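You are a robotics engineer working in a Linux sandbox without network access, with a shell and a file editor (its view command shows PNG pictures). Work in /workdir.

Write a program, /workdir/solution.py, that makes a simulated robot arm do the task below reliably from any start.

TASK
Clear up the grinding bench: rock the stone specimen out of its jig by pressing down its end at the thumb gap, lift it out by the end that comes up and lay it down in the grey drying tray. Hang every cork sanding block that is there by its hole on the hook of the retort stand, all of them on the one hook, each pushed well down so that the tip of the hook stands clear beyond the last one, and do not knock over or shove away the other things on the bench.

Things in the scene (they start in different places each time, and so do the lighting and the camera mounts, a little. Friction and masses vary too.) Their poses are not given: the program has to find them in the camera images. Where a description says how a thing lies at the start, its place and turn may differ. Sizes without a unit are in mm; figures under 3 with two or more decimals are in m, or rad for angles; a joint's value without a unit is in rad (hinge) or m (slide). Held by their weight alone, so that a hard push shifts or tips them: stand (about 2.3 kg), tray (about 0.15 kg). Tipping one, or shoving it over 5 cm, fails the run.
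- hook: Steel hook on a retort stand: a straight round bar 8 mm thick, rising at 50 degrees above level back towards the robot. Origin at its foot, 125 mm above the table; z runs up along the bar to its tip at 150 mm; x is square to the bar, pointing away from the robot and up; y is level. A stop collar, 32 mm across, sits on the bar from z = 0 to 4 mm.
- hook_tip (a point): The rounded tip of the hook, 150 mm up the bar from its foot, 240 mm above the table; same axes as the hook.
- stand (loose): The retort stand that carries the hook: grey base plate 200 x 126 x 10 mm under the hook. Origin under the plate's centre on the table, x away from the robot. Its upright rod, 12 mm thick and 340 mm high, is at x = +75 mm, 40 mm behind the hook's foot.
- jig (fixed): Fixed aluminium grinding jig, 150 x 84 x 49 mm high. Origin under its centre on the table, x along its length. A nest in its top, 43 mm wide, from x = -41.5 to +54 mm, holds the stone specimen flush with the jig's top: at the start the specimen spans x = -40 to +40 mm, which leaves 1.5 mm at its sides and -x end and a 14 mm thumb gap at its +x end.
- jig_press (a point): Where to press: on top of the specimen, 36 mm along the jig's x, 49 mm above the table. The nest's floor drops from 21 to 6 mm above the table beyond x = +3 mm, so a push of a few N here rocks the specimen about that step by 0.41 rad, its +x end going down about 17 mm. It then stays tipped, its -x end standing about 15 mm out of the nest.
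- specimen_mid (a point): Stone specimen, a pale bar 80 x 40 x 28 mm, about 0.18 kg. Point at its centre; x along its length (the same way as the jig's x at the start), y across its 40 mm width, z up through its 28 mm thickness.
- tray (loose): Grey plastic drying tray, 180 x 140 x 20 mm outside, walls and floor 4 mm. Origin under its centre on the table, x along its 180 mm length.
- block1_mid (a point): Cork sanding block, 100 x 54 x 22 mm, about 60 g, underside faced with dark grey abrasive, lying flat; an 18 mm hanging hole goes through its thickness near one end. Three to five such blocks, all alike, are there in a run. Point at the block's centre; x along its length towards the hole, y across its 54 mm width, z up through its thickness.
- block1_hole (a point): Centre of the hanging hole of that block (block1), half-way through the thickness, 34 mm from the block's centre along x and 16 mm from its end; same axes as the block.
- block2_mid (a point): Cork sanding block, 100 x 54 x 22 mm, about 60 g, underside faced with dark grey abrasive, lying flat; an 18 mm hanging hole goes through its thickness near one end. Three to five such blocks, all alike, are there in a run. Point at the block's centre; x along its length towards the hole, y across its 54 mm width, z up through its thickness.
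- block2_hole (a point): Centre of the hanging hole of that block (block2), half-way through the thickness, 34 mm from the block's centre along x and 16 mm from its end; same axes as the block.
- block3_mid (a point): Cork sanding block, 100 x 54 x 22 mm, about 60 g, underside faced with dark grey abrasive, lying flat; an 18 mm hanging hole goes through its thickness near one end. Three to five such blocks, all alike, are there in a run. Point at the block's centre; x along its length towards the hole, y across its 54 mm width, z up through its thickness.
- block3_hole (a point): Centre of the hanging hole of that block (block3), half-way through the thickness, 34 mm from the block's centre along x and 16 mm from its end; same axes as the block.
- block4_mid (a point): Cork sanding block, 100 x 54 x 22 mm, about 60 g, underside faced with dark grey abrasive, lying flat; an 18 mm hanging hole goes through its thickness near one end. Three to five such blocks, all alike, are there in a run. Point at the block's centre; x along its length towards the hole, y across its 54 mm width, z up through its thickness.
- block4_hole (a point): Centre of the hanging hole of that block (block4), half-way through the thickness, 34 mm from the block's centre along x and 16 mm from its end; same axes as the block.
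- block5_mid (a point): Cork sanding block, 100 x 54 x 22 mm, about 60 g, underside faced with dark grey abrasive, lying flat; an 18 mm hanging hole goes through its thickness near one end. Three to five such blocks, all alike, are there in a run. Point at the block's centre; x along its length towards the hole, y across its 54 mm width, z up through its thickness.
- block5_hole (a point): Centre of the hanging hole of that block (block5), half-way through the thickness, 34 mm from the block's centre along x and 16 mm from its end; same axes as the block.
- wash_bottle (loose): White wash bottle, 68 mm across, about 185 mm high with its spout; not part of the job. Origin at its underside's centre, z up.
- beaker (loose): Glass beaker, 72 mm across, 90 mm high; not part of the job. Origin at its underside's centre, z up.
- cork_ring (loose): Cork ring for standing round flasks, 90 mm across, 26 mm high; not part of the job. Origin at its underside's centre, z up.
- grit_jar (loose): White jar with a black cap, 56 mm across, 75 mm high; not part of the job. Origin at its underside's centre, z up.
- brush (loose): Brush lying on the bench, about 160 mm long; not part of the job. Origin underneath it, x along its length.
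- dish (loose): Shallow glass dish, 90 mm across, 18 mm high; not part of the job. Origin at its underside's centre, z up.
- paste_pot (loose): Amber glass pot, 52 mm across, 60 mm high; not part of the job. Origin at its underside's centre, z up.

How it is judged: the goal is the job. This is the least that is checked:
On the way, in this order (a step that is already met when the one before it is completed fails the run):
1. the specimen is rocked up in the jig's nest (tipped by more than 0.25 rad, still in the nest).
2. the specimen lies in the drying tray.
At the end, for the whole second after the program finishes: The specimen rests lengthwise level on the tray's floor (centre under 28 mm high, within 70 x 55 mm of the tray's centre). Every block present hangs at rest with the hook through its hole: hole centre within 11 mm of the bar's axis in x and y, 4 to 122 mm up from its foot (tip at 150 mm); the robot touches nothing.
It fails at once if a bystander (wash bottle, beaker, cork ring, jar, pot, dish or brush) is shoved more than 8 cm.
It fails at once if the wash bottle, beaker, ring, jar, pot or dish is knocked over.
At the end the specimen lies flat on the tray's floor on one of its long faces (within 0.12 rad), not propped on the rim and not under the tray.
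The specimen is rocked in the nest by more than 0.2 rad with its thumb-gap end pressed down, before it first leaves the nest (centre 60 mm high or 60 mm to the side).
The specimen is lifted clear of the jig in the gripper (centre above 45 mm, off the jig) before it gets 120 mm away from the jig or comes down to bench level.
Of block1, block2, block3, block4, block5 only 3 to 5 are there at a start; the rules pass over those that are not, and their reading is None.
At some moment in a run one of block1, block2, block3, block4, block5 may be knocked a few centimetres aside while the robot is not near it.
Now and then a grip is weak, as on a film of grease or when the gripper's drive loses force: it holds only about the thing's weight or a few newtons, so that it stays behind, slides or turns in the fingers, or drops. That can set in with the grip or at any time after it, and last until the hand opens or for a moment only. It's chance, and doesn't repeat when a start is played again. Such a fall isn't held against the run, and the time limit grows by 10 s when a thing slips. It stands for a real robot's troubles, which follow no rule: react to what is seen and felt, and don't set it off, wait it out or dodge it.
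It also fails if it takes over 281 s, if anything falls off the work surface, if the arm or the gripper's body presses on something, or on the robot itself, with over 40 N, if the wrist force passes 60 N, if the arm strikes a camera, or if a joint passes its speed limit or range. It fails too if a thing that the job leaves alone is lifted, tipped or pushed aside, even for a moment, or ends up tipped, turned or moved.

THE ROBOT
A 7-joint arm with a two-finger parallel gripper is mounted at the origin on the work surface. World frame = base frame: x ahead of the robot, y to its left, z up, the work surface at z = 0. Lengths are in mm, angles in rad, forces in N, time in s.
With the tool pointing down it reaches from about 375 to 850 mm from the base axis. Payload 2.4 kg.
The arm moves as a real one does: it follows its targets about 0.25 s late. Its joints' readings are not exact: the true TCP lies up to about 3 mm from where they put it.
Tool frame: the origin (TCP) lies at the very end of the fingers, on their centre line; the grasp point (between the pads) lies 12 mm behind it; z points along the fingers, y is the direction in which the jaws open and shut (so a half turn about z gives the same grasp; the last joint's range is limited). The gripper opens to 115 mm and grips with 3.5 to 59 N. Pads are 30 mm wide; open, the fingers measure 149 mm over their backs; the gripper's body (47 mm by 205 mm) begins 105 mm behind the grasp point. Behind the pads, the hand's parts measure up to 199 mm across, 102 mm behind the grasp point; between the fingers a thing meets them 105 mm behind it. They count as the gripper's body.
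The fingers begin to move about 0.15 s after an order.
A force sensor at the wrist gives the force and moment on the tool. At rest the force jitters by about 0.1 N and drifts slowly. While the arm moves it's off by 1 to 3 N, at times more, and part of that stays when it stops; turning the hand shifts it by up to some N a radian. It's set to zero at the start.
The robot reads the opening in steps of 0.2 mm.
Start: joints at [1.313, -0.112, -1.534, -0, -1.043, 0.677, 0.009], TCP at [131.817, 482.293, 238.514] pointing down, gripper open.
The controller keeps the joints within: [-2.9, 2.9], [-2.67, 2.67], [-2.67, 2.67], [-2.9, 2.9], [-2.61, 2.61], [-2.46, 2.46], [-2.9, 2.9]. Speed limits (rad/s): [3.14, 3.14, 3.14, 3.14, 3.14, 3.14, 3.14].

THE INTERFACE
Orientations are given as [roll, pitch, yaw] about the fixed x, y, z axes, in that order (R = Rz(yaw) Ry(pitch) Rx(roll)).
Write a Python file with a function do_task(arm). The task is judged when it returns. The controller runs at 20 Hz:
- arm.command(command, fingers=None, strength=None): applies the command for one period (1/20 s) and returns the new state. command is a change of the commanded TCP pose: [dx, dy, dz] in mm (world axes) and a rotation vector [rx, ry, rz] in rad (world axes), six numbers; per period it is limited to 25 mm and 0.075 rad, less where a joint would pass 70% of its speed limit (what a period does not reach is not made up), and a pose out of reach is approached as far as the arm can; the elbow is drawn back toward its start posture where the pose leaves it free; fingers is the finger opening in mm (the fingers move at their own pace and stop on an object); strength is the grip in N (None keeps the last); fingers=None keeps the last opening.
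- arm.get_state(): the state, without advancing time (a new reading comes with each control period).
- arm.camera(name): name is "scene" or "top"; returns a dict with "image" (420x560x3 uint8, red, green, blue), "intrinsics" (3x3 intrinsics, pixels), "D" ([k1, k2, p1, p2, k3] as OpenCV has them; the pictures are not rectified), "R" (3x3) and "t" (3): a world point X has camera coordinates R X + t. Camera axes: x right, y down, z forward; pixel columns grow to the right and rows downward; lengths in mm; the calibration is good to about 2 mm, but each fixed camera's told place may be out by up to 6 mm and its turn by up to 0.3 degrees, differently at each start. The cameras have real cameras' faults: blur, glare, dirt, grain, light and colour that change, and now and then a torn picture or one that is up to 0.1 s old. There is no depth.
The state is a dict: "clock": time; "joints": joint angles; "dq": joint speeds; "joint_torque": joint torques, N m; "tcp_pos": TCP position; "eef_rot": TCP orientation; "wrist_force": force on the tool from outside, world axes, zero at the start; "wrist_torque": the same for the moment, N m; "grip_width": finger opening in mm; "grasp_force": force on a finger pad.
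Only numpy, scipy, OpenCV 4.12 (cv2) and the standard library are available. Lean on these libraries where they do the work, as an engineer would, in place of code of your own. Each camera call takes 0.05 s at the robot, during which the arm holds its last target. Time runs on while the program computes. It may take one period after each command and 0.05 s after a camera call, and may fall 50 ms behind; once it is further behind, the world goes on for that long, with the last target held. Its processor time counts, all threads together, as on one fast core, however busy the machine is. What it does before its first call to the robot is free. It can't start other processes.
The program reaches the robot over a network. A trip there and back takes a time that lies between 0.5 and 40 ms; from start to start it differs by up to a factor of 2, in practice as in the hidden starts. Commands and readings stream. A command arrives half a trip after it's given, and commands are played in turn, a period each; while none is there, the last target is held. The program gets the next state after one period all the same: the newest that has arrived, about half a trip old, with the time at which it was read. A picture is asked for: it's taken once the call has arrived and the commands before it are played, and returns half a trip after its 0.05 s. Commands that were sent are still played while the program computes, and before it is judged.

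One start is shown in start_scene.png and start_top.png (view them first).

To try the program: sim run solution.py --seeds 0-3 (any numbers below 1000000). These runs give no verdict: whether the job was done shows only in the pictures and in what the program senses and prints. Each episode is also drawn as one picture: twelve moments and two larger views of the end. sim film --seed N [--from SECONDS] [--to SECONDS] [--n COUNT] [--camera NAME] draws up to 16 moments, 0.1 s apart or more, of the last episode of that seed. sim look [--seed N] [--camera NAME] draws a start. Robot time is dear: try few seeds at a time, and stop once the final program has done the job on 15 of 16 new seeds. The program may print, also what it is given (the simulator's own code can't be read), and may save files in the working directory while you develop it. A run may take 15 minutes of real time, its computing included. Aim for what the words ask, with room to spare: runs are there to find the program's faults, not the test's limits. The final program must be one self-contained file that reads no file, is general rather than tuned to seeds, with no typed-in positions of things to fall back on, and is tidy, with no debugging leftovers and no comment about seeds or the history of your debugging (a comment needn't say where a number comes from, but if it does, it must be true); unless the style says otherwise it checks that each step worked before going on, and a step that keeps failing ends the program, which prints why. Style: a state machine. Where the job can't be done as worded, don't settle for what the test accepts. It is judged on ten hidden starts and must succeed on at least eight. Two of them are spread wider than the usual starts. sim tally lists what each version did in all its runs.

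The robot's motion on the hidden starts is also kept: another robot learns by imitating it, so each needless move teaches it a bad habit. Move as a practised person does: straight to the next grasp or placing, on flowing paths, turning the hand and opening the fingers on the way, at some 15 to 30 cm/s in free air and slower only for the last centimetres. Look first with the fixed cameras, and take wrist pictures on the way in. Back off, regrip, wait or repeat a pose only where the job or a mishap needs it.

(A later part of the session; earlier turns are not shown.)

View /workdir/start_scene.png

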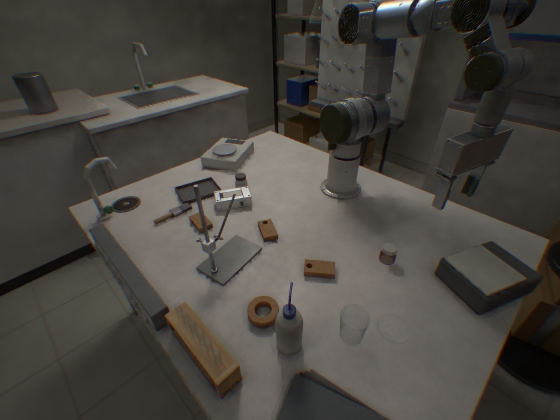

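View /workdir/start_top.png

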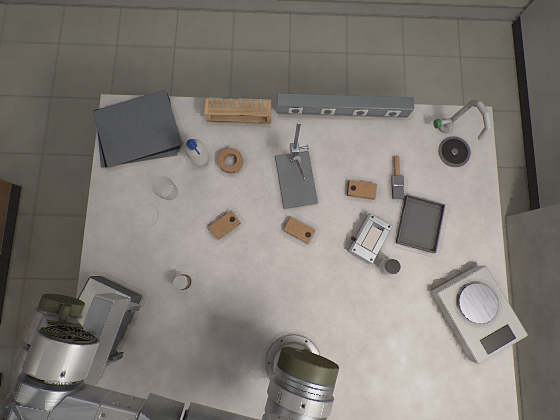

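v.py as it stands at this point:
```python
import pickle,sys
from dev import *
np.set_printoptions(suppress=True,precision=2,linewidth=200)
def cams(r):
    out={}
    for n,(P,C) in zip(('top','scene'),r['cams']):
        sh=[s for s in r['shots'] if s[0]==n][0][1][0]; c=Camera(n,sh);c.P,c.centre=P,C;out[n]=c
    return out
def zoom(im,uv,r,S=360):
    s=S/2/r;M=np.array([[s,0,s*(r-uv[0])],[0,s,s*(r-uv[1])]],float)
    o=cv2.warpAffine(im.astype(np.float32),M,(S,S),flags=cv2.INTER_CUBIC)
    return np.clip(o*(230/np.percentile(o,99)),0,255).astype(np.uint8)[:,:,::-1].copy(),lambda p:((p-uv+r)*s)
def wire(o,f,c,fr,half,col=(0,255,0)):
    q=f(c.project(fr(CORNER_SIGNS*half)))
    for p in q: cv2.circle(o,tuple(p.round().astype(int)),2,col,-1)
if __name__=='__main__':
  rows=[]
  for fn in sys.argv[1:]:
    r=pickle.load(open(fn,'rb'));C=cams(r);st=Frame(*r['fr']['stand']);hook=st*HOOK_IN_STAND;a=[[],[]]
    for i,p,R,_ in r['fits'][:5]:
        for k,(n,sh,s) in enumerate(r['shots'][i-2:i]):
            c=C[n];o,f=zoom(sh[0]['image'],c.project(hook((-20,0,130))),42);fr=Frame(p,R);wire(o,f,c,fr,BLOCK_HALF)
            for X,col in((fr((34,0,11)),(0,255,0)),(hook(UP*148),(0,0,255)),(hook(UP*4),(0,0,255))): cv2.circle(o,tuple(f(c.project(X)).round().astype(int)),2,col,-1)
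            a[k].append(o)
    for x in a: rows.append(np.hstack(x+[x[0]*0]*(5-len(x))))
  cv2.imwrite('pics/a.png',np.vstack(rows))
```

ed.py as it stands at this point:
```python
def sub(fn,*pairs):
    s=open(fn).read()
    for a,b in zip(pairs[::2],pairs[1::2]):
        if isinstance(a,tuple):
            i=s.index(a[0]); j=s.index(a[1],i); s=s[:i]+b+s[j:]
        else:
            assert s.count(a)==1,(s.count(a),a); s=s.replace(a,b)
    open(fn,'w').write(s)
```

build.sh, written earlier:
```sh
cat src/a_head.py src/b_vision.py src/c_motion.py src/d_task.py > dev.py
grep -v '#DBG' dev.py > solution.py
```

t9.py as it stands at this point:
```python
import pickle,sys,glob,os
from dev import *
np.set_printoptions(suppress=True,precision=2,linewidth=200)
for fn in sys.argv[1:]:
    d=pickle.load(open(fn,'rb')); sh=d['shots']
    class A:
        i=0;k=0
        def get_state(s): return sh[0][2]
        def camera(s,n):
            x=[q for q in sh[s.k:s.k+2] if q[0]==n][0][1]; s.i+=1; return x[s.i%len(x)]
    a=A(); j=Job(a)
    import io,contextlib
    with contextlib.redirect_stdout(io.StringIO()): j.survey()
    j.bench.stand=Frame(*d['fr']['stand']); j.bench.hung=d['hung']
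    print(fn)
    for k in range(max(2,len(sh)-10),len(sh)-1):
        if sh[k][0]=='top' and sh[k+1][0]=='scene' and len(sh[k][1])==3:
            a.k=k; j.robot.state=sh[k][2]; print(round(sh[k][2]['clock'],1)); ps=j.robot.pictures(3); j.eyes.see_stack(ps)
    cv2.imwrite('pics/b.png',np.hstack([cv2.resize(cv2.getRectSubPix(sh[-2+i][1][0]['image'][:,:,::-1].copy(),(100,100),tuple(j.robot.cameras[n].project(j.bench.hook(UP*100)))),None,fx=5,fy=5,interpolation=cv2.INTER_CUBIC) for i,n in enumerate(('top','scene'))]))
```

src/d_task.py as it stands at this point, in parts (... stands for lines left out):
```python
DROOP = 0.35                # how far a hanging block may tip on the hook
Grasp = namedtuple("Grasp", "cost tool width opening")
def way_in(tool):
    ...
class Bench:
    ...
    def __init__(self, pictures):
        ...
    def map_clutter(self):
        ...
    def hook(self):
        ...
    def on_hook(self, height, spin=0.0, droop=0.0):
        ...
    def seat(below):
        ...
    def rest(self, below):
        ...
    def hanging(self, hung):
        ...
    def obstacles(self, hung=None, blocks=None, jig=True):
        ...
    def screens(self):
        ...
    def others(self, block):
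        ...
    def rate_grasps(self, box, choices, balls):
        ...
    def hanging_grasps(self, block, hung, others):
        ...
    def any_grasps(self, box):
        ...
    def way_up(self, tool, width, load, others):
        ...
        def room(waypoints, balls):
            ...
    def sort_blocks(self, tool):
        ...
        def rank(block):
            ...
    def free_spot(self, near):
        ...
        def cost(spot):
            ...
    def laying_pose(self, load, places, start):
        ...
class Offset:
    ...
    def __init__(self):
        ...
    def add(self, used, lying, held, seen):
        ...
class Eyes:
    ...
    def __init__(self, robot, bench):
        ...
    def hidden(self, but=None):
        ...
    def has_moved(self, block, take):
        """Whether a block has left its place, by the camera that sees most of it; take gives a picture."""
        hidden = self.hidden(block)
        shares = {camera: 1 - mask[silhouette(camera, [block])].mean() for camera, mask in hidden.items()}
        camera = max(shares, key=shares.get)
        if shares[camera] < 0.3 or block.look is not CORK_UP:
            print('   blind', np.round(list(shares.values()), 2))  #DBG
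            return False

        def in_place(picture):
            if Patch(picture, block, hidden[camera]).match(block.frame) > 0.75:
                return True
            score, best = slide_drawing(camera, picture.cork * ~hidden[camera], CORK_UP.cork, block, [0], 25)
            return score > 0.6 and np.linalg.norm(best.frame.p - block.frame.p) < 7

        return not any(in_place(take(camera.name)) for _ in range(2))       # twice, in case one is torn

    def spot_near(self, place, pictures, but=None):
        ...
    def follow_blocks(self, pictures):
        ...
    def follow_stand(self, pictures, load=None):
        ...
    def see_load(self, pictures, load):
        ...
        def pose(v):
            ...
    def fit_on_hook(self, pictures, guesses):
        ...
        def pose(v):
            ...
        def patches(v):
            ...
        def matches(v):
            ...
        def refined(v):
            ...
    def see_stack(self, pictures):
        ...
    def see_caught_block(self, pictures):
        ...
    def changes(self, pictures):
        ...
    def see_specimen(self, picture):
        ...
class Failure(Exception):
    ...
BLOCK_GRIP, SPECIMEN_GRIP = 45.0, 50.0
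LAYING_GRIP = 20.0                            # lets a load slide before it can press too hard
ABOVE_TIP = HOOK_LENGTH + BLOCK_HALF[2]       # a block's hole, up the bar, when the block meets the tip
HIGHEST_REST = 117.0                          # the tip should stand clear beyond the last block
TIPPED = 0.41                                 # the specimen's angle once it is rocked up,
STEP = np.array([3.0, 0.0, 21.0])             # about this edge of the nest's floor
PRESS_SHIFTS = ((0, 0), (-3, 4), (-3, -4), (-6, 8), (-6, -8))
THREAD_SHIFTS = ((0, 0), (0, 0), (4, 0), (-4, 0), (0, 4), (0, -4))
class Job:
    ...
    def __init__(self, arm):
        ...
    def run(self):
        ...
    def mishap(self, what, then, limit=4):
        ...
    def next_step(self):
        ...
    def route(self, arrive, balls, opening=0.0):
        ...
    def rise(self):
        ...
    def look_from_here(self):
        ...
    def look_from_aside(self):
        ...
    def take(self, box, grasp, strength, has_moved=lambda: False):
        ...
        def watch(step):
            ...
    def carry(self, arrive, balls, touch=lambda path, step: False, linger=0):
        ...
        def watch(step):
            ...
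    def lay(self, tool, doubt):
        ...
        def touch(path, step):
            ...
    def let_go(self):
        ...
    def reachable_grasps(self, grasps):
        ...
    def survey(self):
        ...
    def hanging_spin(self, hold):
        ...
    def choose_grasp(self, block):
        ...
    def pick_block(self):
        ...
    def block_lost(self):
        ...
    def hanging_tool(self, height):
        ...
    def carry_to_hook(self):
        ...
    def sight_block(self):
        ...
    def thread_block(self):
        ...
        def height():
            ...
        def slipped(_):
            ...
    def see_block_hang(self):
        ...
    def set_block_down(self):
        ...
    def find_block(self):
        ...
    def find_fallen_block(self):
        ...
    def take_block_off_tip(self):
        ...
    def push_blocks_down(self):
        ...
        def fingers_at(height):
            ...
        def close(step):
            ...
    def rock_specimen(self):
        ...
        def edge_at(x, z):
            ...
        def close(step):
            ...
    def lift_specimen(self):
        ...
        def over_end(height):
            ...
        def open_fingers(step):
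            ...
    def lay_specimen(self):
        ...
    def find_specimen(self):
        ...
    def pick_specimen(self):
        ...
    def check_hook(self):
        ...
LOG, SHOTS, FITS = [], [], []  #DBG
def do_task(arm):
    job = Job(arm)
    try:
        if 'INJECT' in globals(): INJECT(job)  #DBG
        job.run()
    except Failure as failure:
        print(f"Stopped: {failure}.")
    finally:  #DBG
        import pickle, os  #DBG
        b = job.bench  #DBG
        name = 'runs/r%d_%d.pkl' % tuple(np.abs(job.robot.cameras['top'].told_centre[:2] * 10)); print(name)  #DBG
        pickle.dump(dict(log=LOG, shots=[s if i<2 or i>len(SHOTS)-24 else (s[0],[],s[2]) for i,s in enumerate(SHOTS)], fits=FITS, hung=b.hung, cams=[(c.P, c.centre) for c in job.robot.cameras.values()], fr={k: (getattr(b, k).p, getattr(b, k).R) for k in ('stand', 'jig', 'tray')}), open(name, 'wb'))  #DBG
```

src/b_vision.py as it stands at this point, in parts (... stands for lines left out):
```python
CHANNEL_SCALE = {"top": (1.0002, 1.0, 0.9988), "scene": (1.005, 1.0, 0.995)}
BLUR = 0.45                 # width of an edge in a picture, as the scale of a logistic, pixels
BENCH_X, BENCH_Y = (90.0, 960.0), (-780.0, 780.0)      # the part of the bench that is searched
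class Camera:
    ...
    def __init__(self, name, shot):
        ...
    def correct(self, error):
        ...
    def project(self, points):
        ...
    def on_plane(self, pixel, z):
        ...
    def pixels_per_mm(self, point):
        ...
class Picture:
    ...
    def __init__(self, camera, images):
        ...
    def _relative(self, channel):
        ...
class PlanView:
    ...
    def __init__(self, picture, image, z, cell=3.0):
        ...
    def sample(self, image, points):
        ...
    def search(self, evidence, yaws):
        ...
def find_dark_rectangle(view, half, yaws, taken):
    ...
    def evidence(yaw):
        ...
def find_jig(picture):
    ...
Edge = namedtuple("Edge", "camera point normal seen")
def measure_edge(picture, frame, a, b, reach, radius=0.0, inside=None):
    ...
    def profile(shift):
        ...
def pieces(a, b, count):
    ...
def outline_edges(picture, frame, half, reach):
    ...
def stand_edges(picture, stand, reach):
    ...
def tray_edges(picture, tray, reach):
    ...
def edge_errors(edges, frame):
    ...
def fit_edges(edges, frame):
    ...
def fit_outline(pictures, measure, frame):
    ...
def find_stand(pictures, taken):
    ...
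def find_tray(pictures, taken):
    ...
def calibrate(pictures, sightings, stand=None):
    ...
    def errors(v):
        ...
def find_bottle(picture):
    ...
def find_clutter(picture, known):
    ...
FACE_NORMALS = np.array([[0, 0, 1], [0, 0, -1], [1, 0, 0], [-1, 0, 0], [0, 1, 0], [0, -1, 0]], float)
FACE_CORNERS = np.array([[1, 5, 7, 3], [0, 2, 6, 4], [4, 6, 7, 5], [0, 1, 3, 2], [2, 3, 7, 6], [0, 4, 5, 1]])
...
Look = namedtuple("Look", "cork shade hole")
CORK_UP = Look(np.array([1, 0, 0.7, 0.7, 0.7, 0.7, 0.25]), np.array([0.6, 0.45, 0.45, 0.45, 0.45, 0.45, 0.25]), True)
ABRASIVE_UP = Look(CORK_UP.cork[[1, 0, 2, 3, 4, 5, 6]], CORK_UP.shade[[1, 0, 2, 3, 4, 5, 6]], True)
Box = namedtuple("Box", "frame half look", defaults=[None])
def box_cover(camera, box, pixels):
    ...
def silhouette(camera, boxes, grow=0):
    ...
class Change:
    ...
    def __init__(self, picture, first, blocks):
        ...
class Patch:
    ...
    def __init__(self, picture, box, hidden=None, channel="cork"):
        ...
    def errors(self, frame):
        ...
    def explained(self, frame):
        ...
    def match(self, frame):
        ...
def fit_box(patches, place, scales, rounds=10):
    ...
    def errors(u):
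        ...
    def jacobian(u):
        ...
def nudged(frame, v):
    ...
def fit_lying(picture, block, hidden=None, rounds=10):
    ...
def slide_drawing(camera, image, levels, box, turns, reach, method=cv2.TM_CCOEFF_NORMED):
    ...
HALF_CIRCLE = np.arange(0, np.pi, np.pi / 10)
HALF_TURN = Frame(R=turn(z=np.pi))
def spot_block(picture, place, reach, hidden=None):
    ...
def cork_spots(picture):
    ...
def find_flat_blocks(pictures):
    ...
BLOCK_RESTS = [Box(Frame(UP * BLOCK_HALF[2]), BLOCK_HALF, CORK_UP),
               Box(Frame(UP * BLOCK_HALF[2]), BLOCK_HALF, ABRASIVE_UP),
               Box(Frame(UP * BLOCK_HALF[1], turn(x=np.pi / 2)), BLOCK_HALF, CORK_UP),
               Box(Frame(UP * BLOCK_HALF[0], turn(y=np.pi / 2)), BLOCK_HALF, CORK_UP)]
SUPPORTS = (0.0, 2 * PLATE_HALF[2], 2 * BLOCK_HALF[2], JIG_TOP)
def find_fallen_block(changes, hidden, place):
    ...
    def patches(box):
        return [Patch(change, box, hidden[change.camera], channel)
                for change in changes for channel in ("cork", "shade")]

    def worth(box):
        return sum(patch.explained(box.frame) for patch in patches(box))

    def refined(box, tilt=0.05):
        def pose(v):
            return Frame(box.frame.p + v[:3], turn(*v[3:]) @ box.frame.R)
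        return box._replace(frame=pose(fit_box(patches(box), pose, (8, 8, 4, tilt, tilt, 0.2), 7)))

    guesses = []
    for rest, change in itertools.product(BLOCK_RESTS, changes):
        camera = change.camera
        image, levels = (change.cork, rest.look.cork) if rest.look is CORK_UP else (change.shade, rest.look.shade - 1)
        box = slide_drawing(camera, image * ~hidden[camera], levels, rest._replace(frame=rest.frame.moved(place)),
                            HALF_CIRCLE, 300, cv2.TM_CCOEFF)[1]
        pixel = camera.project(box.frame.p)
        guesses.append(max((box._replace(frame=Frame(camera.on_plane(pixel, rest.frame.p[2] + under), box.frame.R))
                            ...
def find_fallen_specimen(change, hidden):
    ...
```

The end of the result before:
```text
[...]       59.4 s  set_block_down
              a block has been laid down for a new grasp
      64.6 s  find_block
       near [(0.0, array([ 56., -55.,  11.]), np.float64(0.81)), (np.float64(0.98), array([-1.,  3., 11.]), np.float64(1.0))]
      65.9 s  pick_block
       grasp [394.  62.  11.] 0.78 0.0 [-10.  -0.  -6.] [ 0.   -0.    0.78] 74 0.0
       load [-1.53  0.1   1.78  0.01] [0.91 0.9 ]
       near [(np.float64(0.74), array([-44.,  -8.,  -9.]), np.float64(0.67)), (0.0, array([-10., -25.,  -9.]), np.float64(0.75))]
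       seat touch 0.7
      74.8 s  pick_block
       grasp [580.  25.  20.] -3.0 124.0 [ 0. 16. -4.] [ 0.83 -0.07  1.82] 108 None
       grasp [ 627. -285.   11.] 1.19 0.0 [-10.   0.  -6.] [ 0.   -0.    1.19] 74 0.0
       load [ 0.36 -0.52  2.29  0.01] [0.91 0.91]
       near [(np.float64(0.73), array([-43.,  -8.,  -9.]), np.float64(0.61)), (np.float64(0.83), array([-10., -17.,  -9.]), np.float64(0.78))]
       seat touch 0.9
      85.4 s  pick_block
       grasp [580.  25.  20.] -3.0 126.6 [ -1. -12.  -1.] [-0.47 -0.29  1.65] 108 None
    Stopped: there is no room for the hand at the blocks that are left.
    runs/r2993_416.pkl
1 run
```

```bash
cd /workdir && sed -i 's/if i<2 or i>len(SHOTS)-24 else/if i<2 or len(s[1])==3 or i>len(SHOTS)-10 else/' src/d_task.py && sh build.sh && python3 - <<'E'
import pickle,cv2,numpy as np
d=pickle.load(open('runs/r2993_416.pkl','rb'))
print([(i,s[0],len(s[1]),round(s[2]['clock'],1)) for i,s in enumerate(d['shots'])])
from dev import *
ims=[]
for i,s in enumerate(d['shots']):
    if len(s[1])==3 and i>1:
        c=Camera(s[0],s[1][0]); ims.append(cv2.resize(cv2.getRectSubPix(s[1][0]['image'][:,:,::-1].copy(),(100,100),tuple(c.project(np.array([570,10,20.])))),None,fx=5,fy=5,interpolation=cv2.INTER_CUBIC))
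cv2.imwrite('pics/b.png',np.vstack([np.hstack(ims[:2]),np.hstack(ims[2:4])]))
E
sim film --seed 16 --from 8.5 --to 14 --n 8 --camera scene
```

View /workdir/pics/b.png

```text
[(0, 'top', 3, 0.0), (1, 'scene', 3, 0.0), (2, 'scene', 0, 2.6), (3, 'top', 0, 7.5), (4, 'scene', 0, 7.5), (5, 'top', 0, 10.5), (6, 'scene', 0, 10.5), (7, 'top', 0, 14.1), (8, 'scene', 0, 14.1), (9, 'scene', 0, 17.8), (10, 'scene', 0, 17.8), (11, 'top', 0, 18.5), (12, 'scene', 0, 18.5), (13, 'top', 0, 22.1), (14, 'scene', 0, 22.1), (15, 'scene', 0, 25.9), (16, 'scene', 1, 25.9), (17, 'top', 3, 26.5), (18, 'scene', 3, 26.5), (19, 'top', 3, 30.1), (20, 'scene', 3, 30.1), (21, 'scene', 1, 33.0), (22, 'top', 1, 37.9), (23, 'scene', 1, 37.9), (24, 'scene', 1, 43.2), (25, 'top', 1, 47.6), (26, 'scene', 1, 47.6), (27, 'top', 3, 50.6), (28, 'scene', 3, 50.6), (29, 'top', 3, 54.2), (30, 'scene', 3, 54.2), (31, 'top', 3, 65.9), (32, 'scene', 3, 65.9), (33, 'scene', 1, 67.2), (34, 'top', 1, 71.4), (35, 'scene', 1, 71.4), (36, 'scene', 1, 77.4), (37, 'top', 1, 82.3), (38, 'scene', 1, 82.3)]
picture: /workdir/pics/part_1_16.png
```

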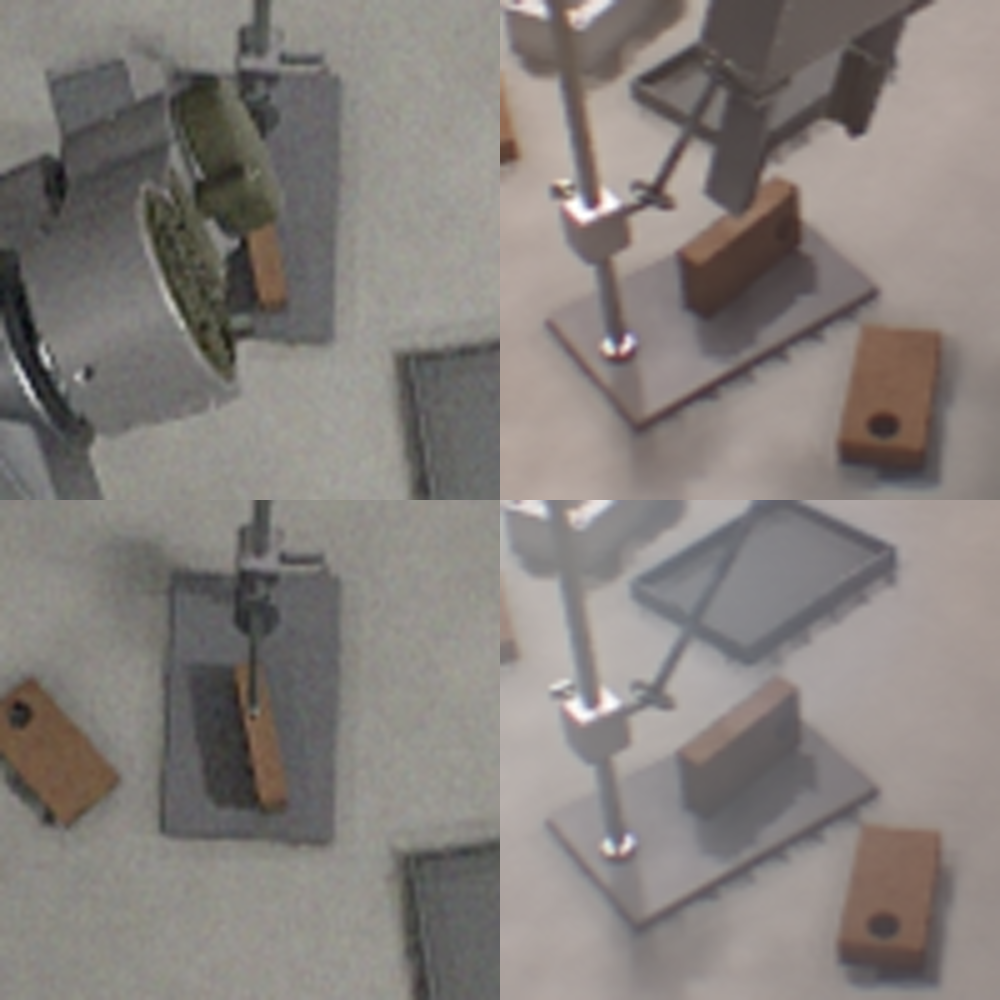

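```bash
cd /workdir && export OMP_NUM_THREADS=1 OPENBLAS_NUM_THREADS=1 && cp runs/r2993_416.pkl runs/side.keep && ls t*.py runs | tr '\n' ' '; cat t5.py 2>/dev/null | head -50; grep -l find_fallen_block t*.py
```

```text
t1.py t2.py t3.py t4.py t5.py t6.py t9.py  runs: c2954.pkl c2988.pkl c3196.pkl c3208.pkl r2852_548.pkl r2884_643.pkl r2895_512.pkl r2959_682.pkl r2984_761.pkl r2993_416.pkl r2999_812.pkl r3080_709.pkl r3129_644.pkl r3204_727.pkl r3227_614.pkl r3252_545.pkl r3256_501.pkl r3264_760.pkl side.keep exec(open('t4.py').read().split('ims=[]')[0])
for fn in sorted(glob.glob('runs/c*.pkl')):
    r=pickle.load(open(fn,'rb'));C=cams(r);mk=lambda S:[Picture(C[n],[x['image'] for x in sh]) for n,sh,_ in S]
    first=mk(r['first']);B=lambda l:[Box(Frame(*x),BLOCK_HALF) for x in l];jig=Frame(*r['fr']['jig']);tray=Frame(*r['fr']['tray'])
    tag,sh,bl,h=r['shots'][-1];p=mk(sh)[0];ch=Change(p,first[0],B(r['blocks']));print(fn,tag,jig.p,tray.p)
    for nm,im in(('abs',-p.log),('chg',-ch.shade)):
      for order in ([0, 1, 2], [0, 2, 1], [1, 2, 0]):
        half=SPECIMEN_HALF[order];view=PlanView(p,im,2*half[2],2.5);av=[Box(jig*Frame((6,0,0)),np.array([44,18,0]))];o=[]
        for _ in range(3):
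            s,f=find_dark_rectangle(view,half,np.arange(-1.57,1.57,.1),av);av.append(Box(f,half));o.append('%.3f %s %.1f'%(s,f.p[:2].round(),f.yaw))
        print('  ',nm,half,o)
```

```bash
cd /workdir && export OMP_NUM_THREADS=1 OPENBLAS_NUM_THREADS=1 && cat t4.py | head -40; python3 - <<'E'
import pickle,glob
for fn in sorted(glob.glob('runs/r*.pkl')):
    d=pickle.load(open(fn,'rb')); print(fn,[(i,round(s[2]['clock'])) for i,s in enumerate(d['shots']) if i>1 and s[0]=='top' and len(s[1])==3 and abs(s[2]['tcp_pos'][1]-482)<15])
E
```

```text
import pickle,sys,time,glob
exec(open('src/a_head.py').read()+open('src/b_vision.py').read())
np.set_printoptions(suppress=True,precision=2,linewidth=200)
import v
def cams(r):
    out={}
    for (n,sh,_),(P,C) in zip(r['first'],r['cams']):
        c=Camera(n,sh[0]);c.P,c.centre=P,C;out[n]=c
    return out
ims=[]
for fn in sorted(glob.glob('runs/c*.pkl')):
    r=pickle.load(open(fn,'rb'));C=cams(r);mk=lambda S:[Picture(C[n],[x['image'] for x in sh]) for n,sh,_ in S]
    first=mk(r['first']);B=lambda l:[Box(Frame(*x),BLOCK_HALF) for x in l];hook=Frame(*r['fr']['stand'])*HOOK_IN_STAND;jig=Frame(*r['fr']['jig']);tray=Frame(*r['fr']['tray']);got=[]
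    for k,(tag,sh,bl,h) in enumerate(r['shots']):
        ch=[Change(p,f,B(r['blocks'])) for p,f in zip(mk(sh),first)]
        known=B(bl)+got+[Box(hook*Frame(UP*18,turn(y=-d))*Frame((-34,0,0)),BLOCK_HALF) for d in(0,.4)]+[Box(jig*Frame((6,0,49)),np.array([48,21,0.]))]
        hid={c:silhouette(c,known,1) for c in C.values()};t=time.process_time()
        m,b=find_fallen(ch,hid,BLOCK_RESTS if tag=='block' else SPECIMEN_RESTS,np.array([*[(330,120),(330,-60),(250,330),(250,-250)][k],0]) if tag=='block' else (jig.p+tray.p)/2)
        got.append(b);print(fn,tag,round(m,2),b.frame.p,b.frame.R[2],b.half,b.look is ABRASIVE_UP,round(time.process_time()-t,2))
        m2,b2=find_fallen(ch,{c:silhouette(c,known+[b],2) for c in C.values()},BLOCK_RESTS if tag=='block' else SPECIMEN_RESTS,b.frame.p*[1,1,0]);print('      none:',round(m2,2))
        for n,s,_ in sh:
            c=C[n];o,f=v.zoom(s[0]['image'],c.project(b.frame.p),28,300);v.wire(o,f,c,b.frame,b.half);cv2.circle(o,tuple(f(c.project(b.frame((34,0,11)))).astype(int)),3,(0,0,255),-1);ims.append(o)
ims+=[ims[0]*0]*(-len(ims)%6)
cv2.imwrite('pics/a.png',np.vstack([np.hstack(ims[i:i+6]) for i in range(0,len(ims),6)]))
runs/r2852_548.pkl [(22, 49), (35, 103), (37, 116), (39, 117)]
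runs/r2884_643.pkl []
runs/r2895_512.pkl [(14, 45)]
runs/r2959_682.pkl [(15, 42), (28, 91)]
runs/r2984_761.pkl []
runs/r2993_416.pkl [(19, 30), (29, 54)]
runs/r2999_812.pkl []
runs/r3080_709.pkl [(9, 32), (16, 47), (21, 70), (23, 80), (25, 95), (27, 96)]
runs/r3129_644.pkl [(5, 18)]
runs/r3204_727.pkl []
runs/r3227_614.pkl [(13, 30), (26, 77)]
runs/r3252_545.pkl [(14, 51), (16, 64), (18, 64)]
runs/r3256_501.pkl [(19, 60), (21, 60)]
runs/r3264_760.pkl [(14, 41)]
```

```bash
cd /workdir && export OMP_NUM_THREADS=1 OPENBLAS_NUM_THREADS=1 && cat > t10.py <<'E'
import pickle,sys,glob,os,io,contextlib,time
import dev
from dev import *
import v
np.set_printoptions(suppress=True,precision=2,linewidth=200)
cases=[]
def build():
  for fn,ks in [('side.keep',[19]),('r2852_548.pkl',[22]),('r2895_512.pkl',[14]),('r2959_682.pkl',[15]),('r3080_709.pkl',[9,16]),('r3129_644.pkl',[5]),('r3227_614.pkl',[13]),('r3252_545.pkl',[14]),('r3264_760.pkl',[14])]:
    d=pickle.load(open('runs/'+fn,'rb')); sh=d['shots']
    class A:
        i=0;k=0
        def get_state(s): return sh[0][2]
        def camera(s,n):
            x=[q for q in sh[s.k:s.k+2] if q[0]==n][0][1]; s.i+=1; return x[s.i%len(x)]
    a=A(); j=Job(a)
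    with contextlib.redirect_stdout(io.StringIO()):
      j.survey()
    for k in ks:
      with contextlib.redirect_stdout(io.StringIO()):
        a.k=k; j.robot.state=sh[k][2]; ps=j.robot.pictures(3); b=j.bench
        b.blocks=[x for x in b.first_blocks if Patch(ps[0],x).match(x.frame)>.8]
        h=j.eyes.see_stack(ps); b.hung=(int(round((h-19)/22))+1 if h and h<125 else 0)+1
      ch=j.eyes.changes(ps); hid=j.eyes.hidden()
      df=cv2.GaussianBlur((np.abs(ch[0].cork)*2+np.abs(ch[0].shade)*.5)*~hid[ps[0].camera],(0,0),5)[100:330,150:450]; y,x=np.unravel_index(df.argmax(),df.shape)
      cases.append((fn,ch,hid,np.array([480.,50,0]),[s[1][0]['image'] for s in sh[k:k+2]]))
  for fn in sorted(glob.glob('runs/c*.pkl')):
    r=pickle.load(open(fn,'rb'));C={}
    for (n,s,_),(P,c0) in zip(r['first'],r['cams']):
        c=Camera(n,s[0]);c.P,c.centre=P,c0;C[n]=c
    mk=lambda S:[Picture(C[n],[x['image'] for x in sh]) for n,sh,_ in S]
    first=mk(r['first']);B=lambda l:[Box(Frame(*x),BLOCK_HALF) for x in l];hook=Frame(*r['fr']['stand'])*HOOK_IN_STAND;got=[]
    for k,(tag,sh,bl,h) in enumerate(r['shots']):
        if tag!='block': continue
        ch=[Change(p,f,B(r['blocks'])) for p,f in zip(mk(sh),first)]
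        known=B(bl)+got+[Box(hook*Frame(UP*18,turn(y=-d))*Frame((-34,0,0)),BLOCK_HALF) for d in(0,.4)]
        hid={c:silhouette(c,known,1) for c in C.values()}; pl=np.array([*[(330,120),(330,-60),(250,330),(250,-250)][k],0.])
        got.append(find_fallen_block(ch,hid,pl)[1]); cases.append((fn,ch,hid,pl,[s[0]['image'] for _,s,_ in sh]))
build(); ims=[]
for fn,ch,hid,pl,raw in cases:
    t=time.process_time(); m,b=find_fallen_block(ch,hid,pl)
    print(fn,round(m,2),b.frame.p,round(b.frame.yaw,2),b.frame.R[2],b.look is ABRASIVE_UP,round(time.process_time()-t,2))
    for c,im in zip(ch,raw):
        c=c.camera;o,f=v.zoom(im,c.project(b.frame.p),28,220);v.wire(o,f,c,b.frame,b.half);cv2.circle(o,tuple(f(c.project(b.frame((34,0,11)))).astype(int)),3,(0,0,255),-1);ims.append(o)
ims+=[ims[0]*0]*(-len(ims)%8)
cv2.imwrite('pics/a.png',np.vstack([np.hstack(ims[i:i+8]) for i in range(0,len(ims),8)]))
E
python3 t10.py
```

View /workdir/pics/a.png

```text
side.keep 0.71 [577.43  19.67  31.61] 0.19 [ 0.12  0.92 -0.36] False 0.54
r2852_548.pkl 0.9 [426.81  69.8   11.  ] 2.39 [0. 0. 1.] False 0.55
r2895_512.pkl 0.11 [732.29   7.28  14.17] 3.03 [-0.04  0.28  0.96] True 0.54
r2959_682.pkl 0.89 [557.34 190.48  11.  ] -2.45 [ 0. -0.  1.] False 0.58
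r3080_709.pkl 0.87 [526.49 128.41  11.  ] -0.17 [0. 0. 1.] False 0.63
r3080_709.pkl 0.91 [427.25 195.46  11.  ] -0.25 [-0.  0.  1.] False 0.56
r3129_644.pkl 0.25 [458.19 296.54  25.94] 1.57 [-0.01  1.    0.01] False 0.46
r3227_614.pkl 0.89 [524.92 147.87  20.64] 0.24 [-0. -0.  1.] False 0.51
r3252_545.pkl 0.53 [ 546.65 -287.15   47.77] -2.45 [-0.25  0.16  0.96] True 0.57
r3264_760.pkl 0.96 [295.5   26.61  11.  ] 0.38 [-0.  0.  1.] False 0.57
runs/c2954.pkl 0.93 [376.77 124.24  11.  ] 0.41 [-0. -0.  1.] False 0.54
runs/c2954.pkl 0.88 [377.15 -60.48  11.  ] -1.46 [ 0. -0.  1.] False 0.51
runs/c2988.pkl 0.91 [379.91 130.95  11.  ] 1.23 [-0.  0.  1.] False 0.52
runs/c2988.pkl 0.85 [343.58 -58.79  11.  ] 1.32 [0. 0. 1.] True 0.53
runs/c2988.pkl 0.88 [304.49 318.74  11.  ] 1.85 [-0.  0.  1.] False 0.59
runs/c3196.pkl 0.93 [377.23 123.    11.  ] -0.24 [-0. -0.  1.] False 0.5
runs/c3196.pkl 0.71 [ 431.24 -128.54   11.  ] 2.95 [0. 0. 1.] True 0.54
runs/c3208.pkl 0.9 [377.32 122.91  11.  ] -0.31 [-0. -0.  1.] False 0.53
runs/c3208.pkl 0.7 [382.77 -21.8   11.  ] 2.22 [0. 0. 1.] True 0.56
runs/c3208.pkl 0.77 [277.08 323.96  11.  ] -0.88 [ 0. -0.  1.] False 0.59
```

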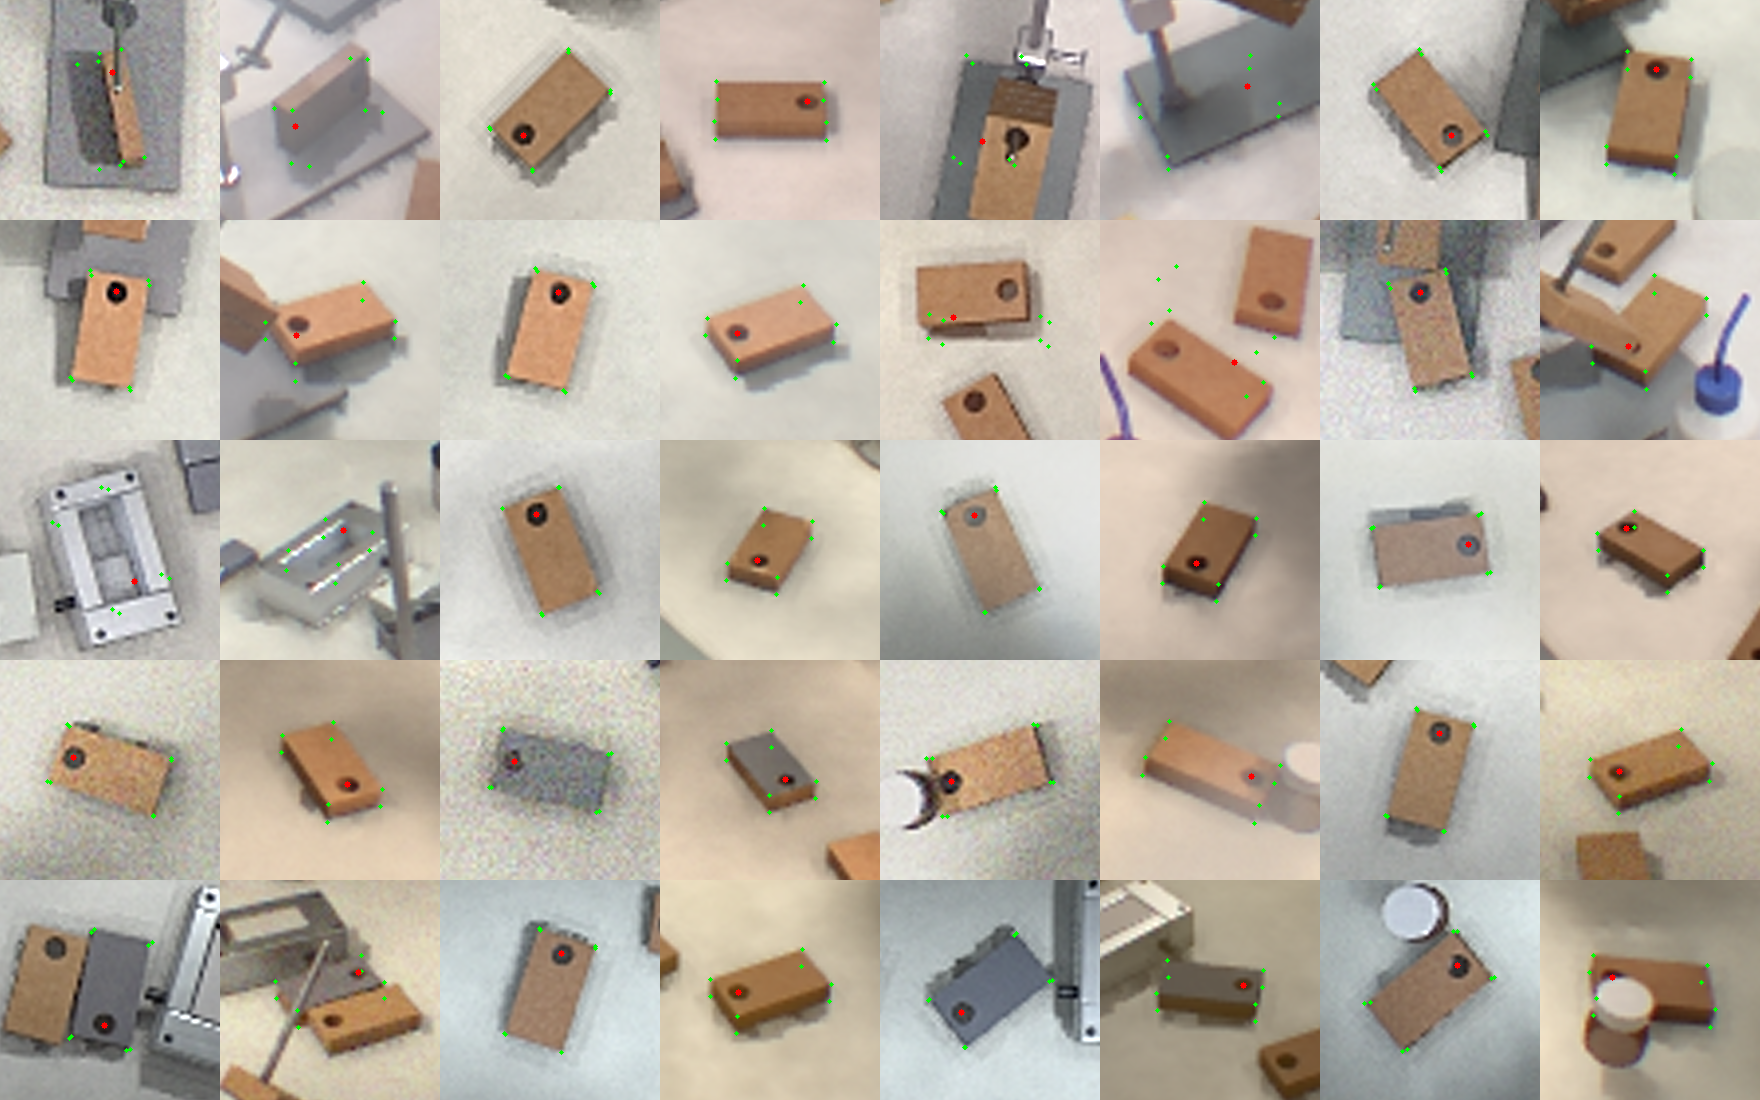

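```bash
cd /workdir && export OMP_NUM_THREADS=1 OPENBLAS_NUM_THREADS=1 && python3 - <<'E'
from ed import sub
sub('src/b_vision.py',
'''    def refined(box, tilt=0.05):
        def pose(v):
            return Frame(box.frame.p + v[:3], turn(*v[3:]) @ box.frame.R)
        return box._replace(frame=pose(fit_box(patches(box), pose, (8, 8, 4, tilt, tilt, 0.2), 7)))
''','''    def refined(box, tilt=0.05):
        def pose(v):
            return Frame(box.frame.p + v[:3], turn(*v[3:]) @ box.frame.R)

        flat = abs(box.frame.R[2, 2]) > 0.5        # on its side or end it stands upright, on its support
        scales = (8, 8, 4, tilt, tilt, 0.2) if flat else (8, 8, 1e-6, 1e-6, 1e-6, 0.2)
        return box._replace(frame=pose(fit_box(patches(box), pose, scales, 7)))
''')
sub('src/d_task.py','if shares[camera] < 0.3 or block.look is not CORK_UP:','if shares[camera] < 0.3 or block.look is not CORK_UP or block.frame.R[2, 2] < 0.99:')
E
sh build.sh; python3 t10.py; python3 -c "
import cv2; a=cv2.imread('pics/a.png'); cv2.imwrite('pics/a.png',cv2.resize(a[:220,:440],None,fx=2,fy=2))"
```

View /workdir/pics/a.png

```text
side.keep 0.71 [579.56  24.34  19.69] -3.01 [-0.22  0.62  0.75] False 0.48
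r2852_548.pkl 0.9 [426.81  69.8   11.  ] 2.39 [0. 0. 1.] False 0.52
r2895_512.pkl 0.11 [732.29   7.28  14.17] 3.03 [-0.04  0.28  0.96] True 0.51
r2959_682.pkl 0.89 [557.34 190.48  11.  ] -2.45 [ 0. -0.  1.] False 0.52
r3080_709.pkl 0.87 [526.49 128.41  11.  ] -0.17 [0. 0. 1.] False 0.58
r3080_709.pkl 0.91 [427.25 195.46  11.  ] -0.25 [-0.  0.  1.] False 0.54
r3129_644.pkl 0.25 [457.86 296.52  27.  ] 1.57 [-0.  1.  0.] False 0.48
r3227_614.pkl 0.89 [524.92 147.87  20.64] 0.24 [-0. -0.  1.] False 0.53
r3252_545.pkl 0.53 [ 546.65 -287.15   47.77] -2.45 [-0.25  0.16  0.96] True 0.56
r3264_760.pkl 0.96 [295.5   26.61  11.  ] 0.38 [-0.  0.  1.] False 0.53
runs/c2954.pkl 0.93 [376.77 124.24  11.  ] 0.41 [-0. -0.  1.] False 0.52
runs/c2954.pkl 0.88 [377.15 -60.48  11.  ] -1.46 [ 0. -0.  1.] False 0.48
runs/c2988.pkl 0.91 [379.91 130.95  11.  ] 1.23 [-0.  0.  1.] False 0.51
runs/c2988.pkl 0.85 [343.58 -58.79  11.  ] 1.32 [0. 0. 1.] True 0.52
runs/c2988.pkl 0.88 [304.49 318.74  11.  ] 1.85 [-0.  0.  1.] False 0.58
runs/c3196.pkl 0.93 [377.23 123.    11.  ] -0.24 [-0. -0.  1.] False 0.53
runs/c3196.pkl 0.71 [ 431.24 -128.54   11.  ] 2.95 [0. 0. 1.] True 0.54
runs/c3208.pkl 0.9 [377.32 122.91  11.  ] -0.31 [-0. -0.  1.] False 0.56
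runs/c3208.pkl 0.7 [382.77 -21.8   11.  ] 2.22 [0. 0. 1.] True 0.59
runs/c3208.pkl 0.77 [277.08 323.96  11.  ] -0.88 [ 0. -0.  1.] False 0.59
```

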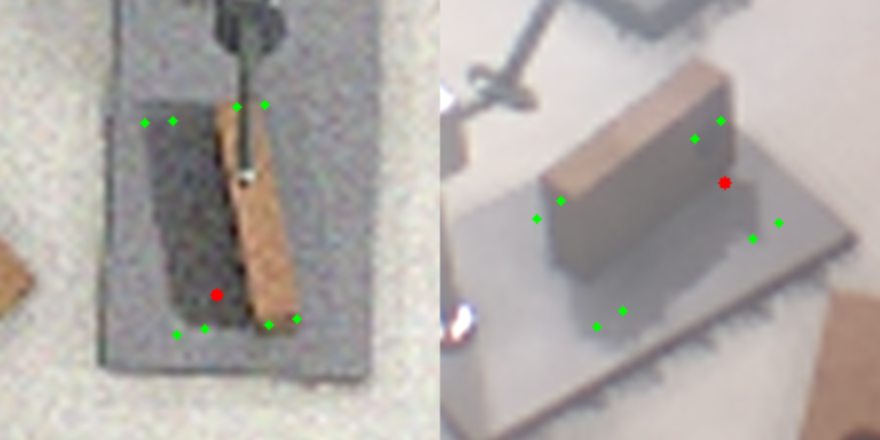

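```bash
cd /workdir && export OMP_NUM_THREADS=1 OPENBLAS_NUM_THREADS=1 && for u in 0.45 0.7; do sed -i -E "s/\"cork\": 0.12, \"shade\": [0-9.]+/\"cork\": 0.12, \"shade\": $u/" src/b_vision.py; sh build.sh; python3 t10.py; done
```

```text
side.keep 0.64 [578.8   23.59  28.6 ] -3.03 [-0.29  0.62  0.73] False 0.52
r2852_548.pkl 0.5 [426.9   69.73  11.  ] 2.39 [-0.  0.  1.] True 0.53
r2895_512.pkl 0.03 [732.1    6.8   13.21] 3.02 [-0.04  0.18  0.98] True 0.51
r2959_682.pkl 0.95 [557.27 190.36  11.  ] -2.45 [-0. -0.  1.] False 0.51
r3080_709.pkl 0.96 [526.01 127.96  18.55] -0.17 [0.16 0.   0.99] False 0.52
r3080_709.pkl 0.96 [427.29 195.38  11.  ] -0.25 [ 0. -0.  1.] False 0.53
r3129_644.pkl 0.1 [458.   296.52  27.  ] 1.57 [0. 1. 0.] False 0.47
r3227_614.pkl 0.95 [525.06 147.88  20.95] 0.24 [ 0. -0.  1.] False 0.48
r3252_545.pkl 0.28 [ 550.16 -286.57   45.81] 0.54 [0.15 0.5  0.85] True 0.54
r3264_760.pkl 0.98 [295.52  26.6   11.  ] 0.38 [0. 0. 1.] False 0.52
runs/c2954.pkl 0.95 [376.6  124.17  11.  ] 0.41 [0. 0. 1.] False 0.5
runs/c2954.pkl 0.92 [376.86 -60.62  11.  ] -1.45 [ 0. -0.  1.] False 0.5
runs/c2988.pkl 0.95 [379.89 131.01  11.  ] 1.23 [0. 0. 1.] False 0.51
runs/c2988.pkl 0.83 [343.63 -58.81  11.  ] 1.32 [0. 0. 1.] True 0.55
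runs/c2988.pkl 0.93 [304.46 319.    11.  ] 1.85 [-0.  0.  1.] False 0.56
runs/c3196.pkl 0.96 [377.23 122.95  11.  ] -0.24 [-0.  0.  1.] False 0.56
runs/c3196.pkl 0.47 [ 431.46 -128.48   11.  ] 2.95 [0. 0. 1.] True 0.53
runs/c3208.pkl 0.95 [377.34 122.83  11.  ] -0.31 [-0. -0.  1.] False 0.54
runs/c3208.pkl 0.76 [382.79 -21.84  11.  ] 2.22 [-0.  0.  1.] True 0.54
runs/c3208.pkl 0.83 [277.12 323.75  11.  ] -0.88 [ 0. -0.  1.] False 0.54
side.keep 0.58 [577.96  23.32  32.16] -3.06 [-0.27  0.46  0.84] False 0.48
r2852_548.pkl 0.97 [427.05  69.76  11.  ] 2.39 [0. 0. 1.] True 0.53
r2895_512.pkl 0.01 [731.71   7.33  11.  ] 2.99 [-0.  0.  1.] True 0.5
r2959_682.pkl 0.97 [557.23 190.3   11.  ] -2.45 [ 0. -0.  1.] False 0.49
r3080_709.pkl 0.97 [526.   127.95  18.83] -0.16 [0.16 0.01 0.99] False 0.46
r3080_709.pkl 0.98 [427.32 195.34  11.  ] -0.24 [0. 0. 1.] False 0.5
r3129_644.pkl 0.06 [457.99 296.49  27.  ] 1.57 [-0.  1. -0.] False 0.47
r3227_614.pkl 0.96 [525.22 147.93  21.2 ] 0.24 [ 0. -0.  1.] False 0.46
r3252_545.pkl 0.12 [ 550.4  -287.75   44.85] 0.59 [0.21 0.49 0.85] True 0.51
r3264_760.pkl 0.98 [295.52  26.6   11.  ] 0.38 [0. 0. 1.] False 0.52
runs/c2954.pkl 0.97 [376.52 124.14  11.  ] 0.41 [0. 0. 1.] False 0.5
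runs/c2954.pkl 0.95 [376.73 -60.69  11.  ] -1.45 [ 0. -0.  1.] False 0.49
runs/c2988.pkl 0.96 [379.88 131.04  11.  ] 1.23 [0. 0. 1.] False 0.48
runs/c2988.pkl 0.83 [343.68 -58.81  11.  ] 1.32 [0. 0. 1.] True 0.48
runs/c2988.pkl 0.95 [304.44 319.11  11.  ] 1.85 [-0.  0.  1.] False 0.5
runs/c3196.pkl 0.96 [377.23 122.93  11.  ] -0.24 [0. 0. 1.] False 0.5
runs/c3196.pkl 0.28 [ 431.67 -128.43   11.  ] 2.96 [0. 0. 1.] True 0.46
runs/c3208.pkl 0.96 [377.34 122.78  11.  ] -0.31 [-0. -0.  1.] False 0.49
runs/c3208.pkl 0.8 [382.72 -21.88  11.  ] 2.22 [0. 0. 1.] True 0.49
runs/c3208.pkl 0.85 [277.15 323.65  11.  ] -0.89 [ 0. -0.  1.] False 0.51
```

```bash
cd /workdir && export OMP_NUM_THREADS=1 OPENBLAS_NUM_THREADS=1 && sed -i -E "s/\"cork\": 0.12, \"shade\": [0-9.]+/\"cork\": 0.12, \"shade\": 0.25/" src/b_vision.py; sh build.sh; cat > t11.py <<'E'
exec(open('t10.py').read().split('build(); ims')[0].replace("('side.keep',[19]),","('side.keep',[19])][:1]:\n   for _ in [(),").replace("('r3264_760.pkl',[14])]:","()][:1]:").replace("glob.glob('runs/c*.pkl')","[]"))
build(); fn,ch,hid,pl,raw=cases[0]
def patches(box): return [Patch(c, box, hid[c.camera], k) for c in ch for k in ("cork", "shade")]
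def show(b): print(b.frame.p,b.frame.R[2],round(b.frame.yaw,2),np.array([[p.explained(b.frame),p.variation] for p in patches(b)]).T.round().tolist())
show(find_fallen_block(ch,hid,pl)[1])
for s in (1,-1):
  for y in (0.19,3.33):
    b=Box(Frame((577,12,37),turn(z=y)@turn(x=s*np.pi/2)),BLOCK_HALF,CORK_UP)
    v=fit_box(patches(b),lambda v:nudged(b.frame,v),(8,8,.2)); show(b._replace(frame=nudged(b.frame,v)))
E
python3 t11.py
```

```text
[579.56  24.34  19.69] [-0.22  0.62  0.75] -3.01 [[334.0, 82.0, 0.0, 106.0], [398.0, 124.0, 44.0, 165.0]]
[576.84  10.82  37.  ] [0. 1. 0.] 0.19 [[312.0, 22.0, 39.0, 65.0], [326.0, 82.0, 47.0, 134.0]]
[576.41  10.28  37.  ] [0. 1. 0.] -2.95 [[317.0, 20.0, 0.0, 64.0], [338.0, 86.0, 47.0, 134.0]]
[576.52  10.37  37.  ] [ 0. -1.  0.] 0.19 [[317.0, 20.0, 0.0, 63.0], [338.0, 86.0, 47.0, 134.0]]
[576.78  10.71  37.  ] [ 0. -1.  0.] -2.95 [[312.0, 22.0, 39.0, 66.0], [326.0, 82.0, 47.0, 134.0]]
```

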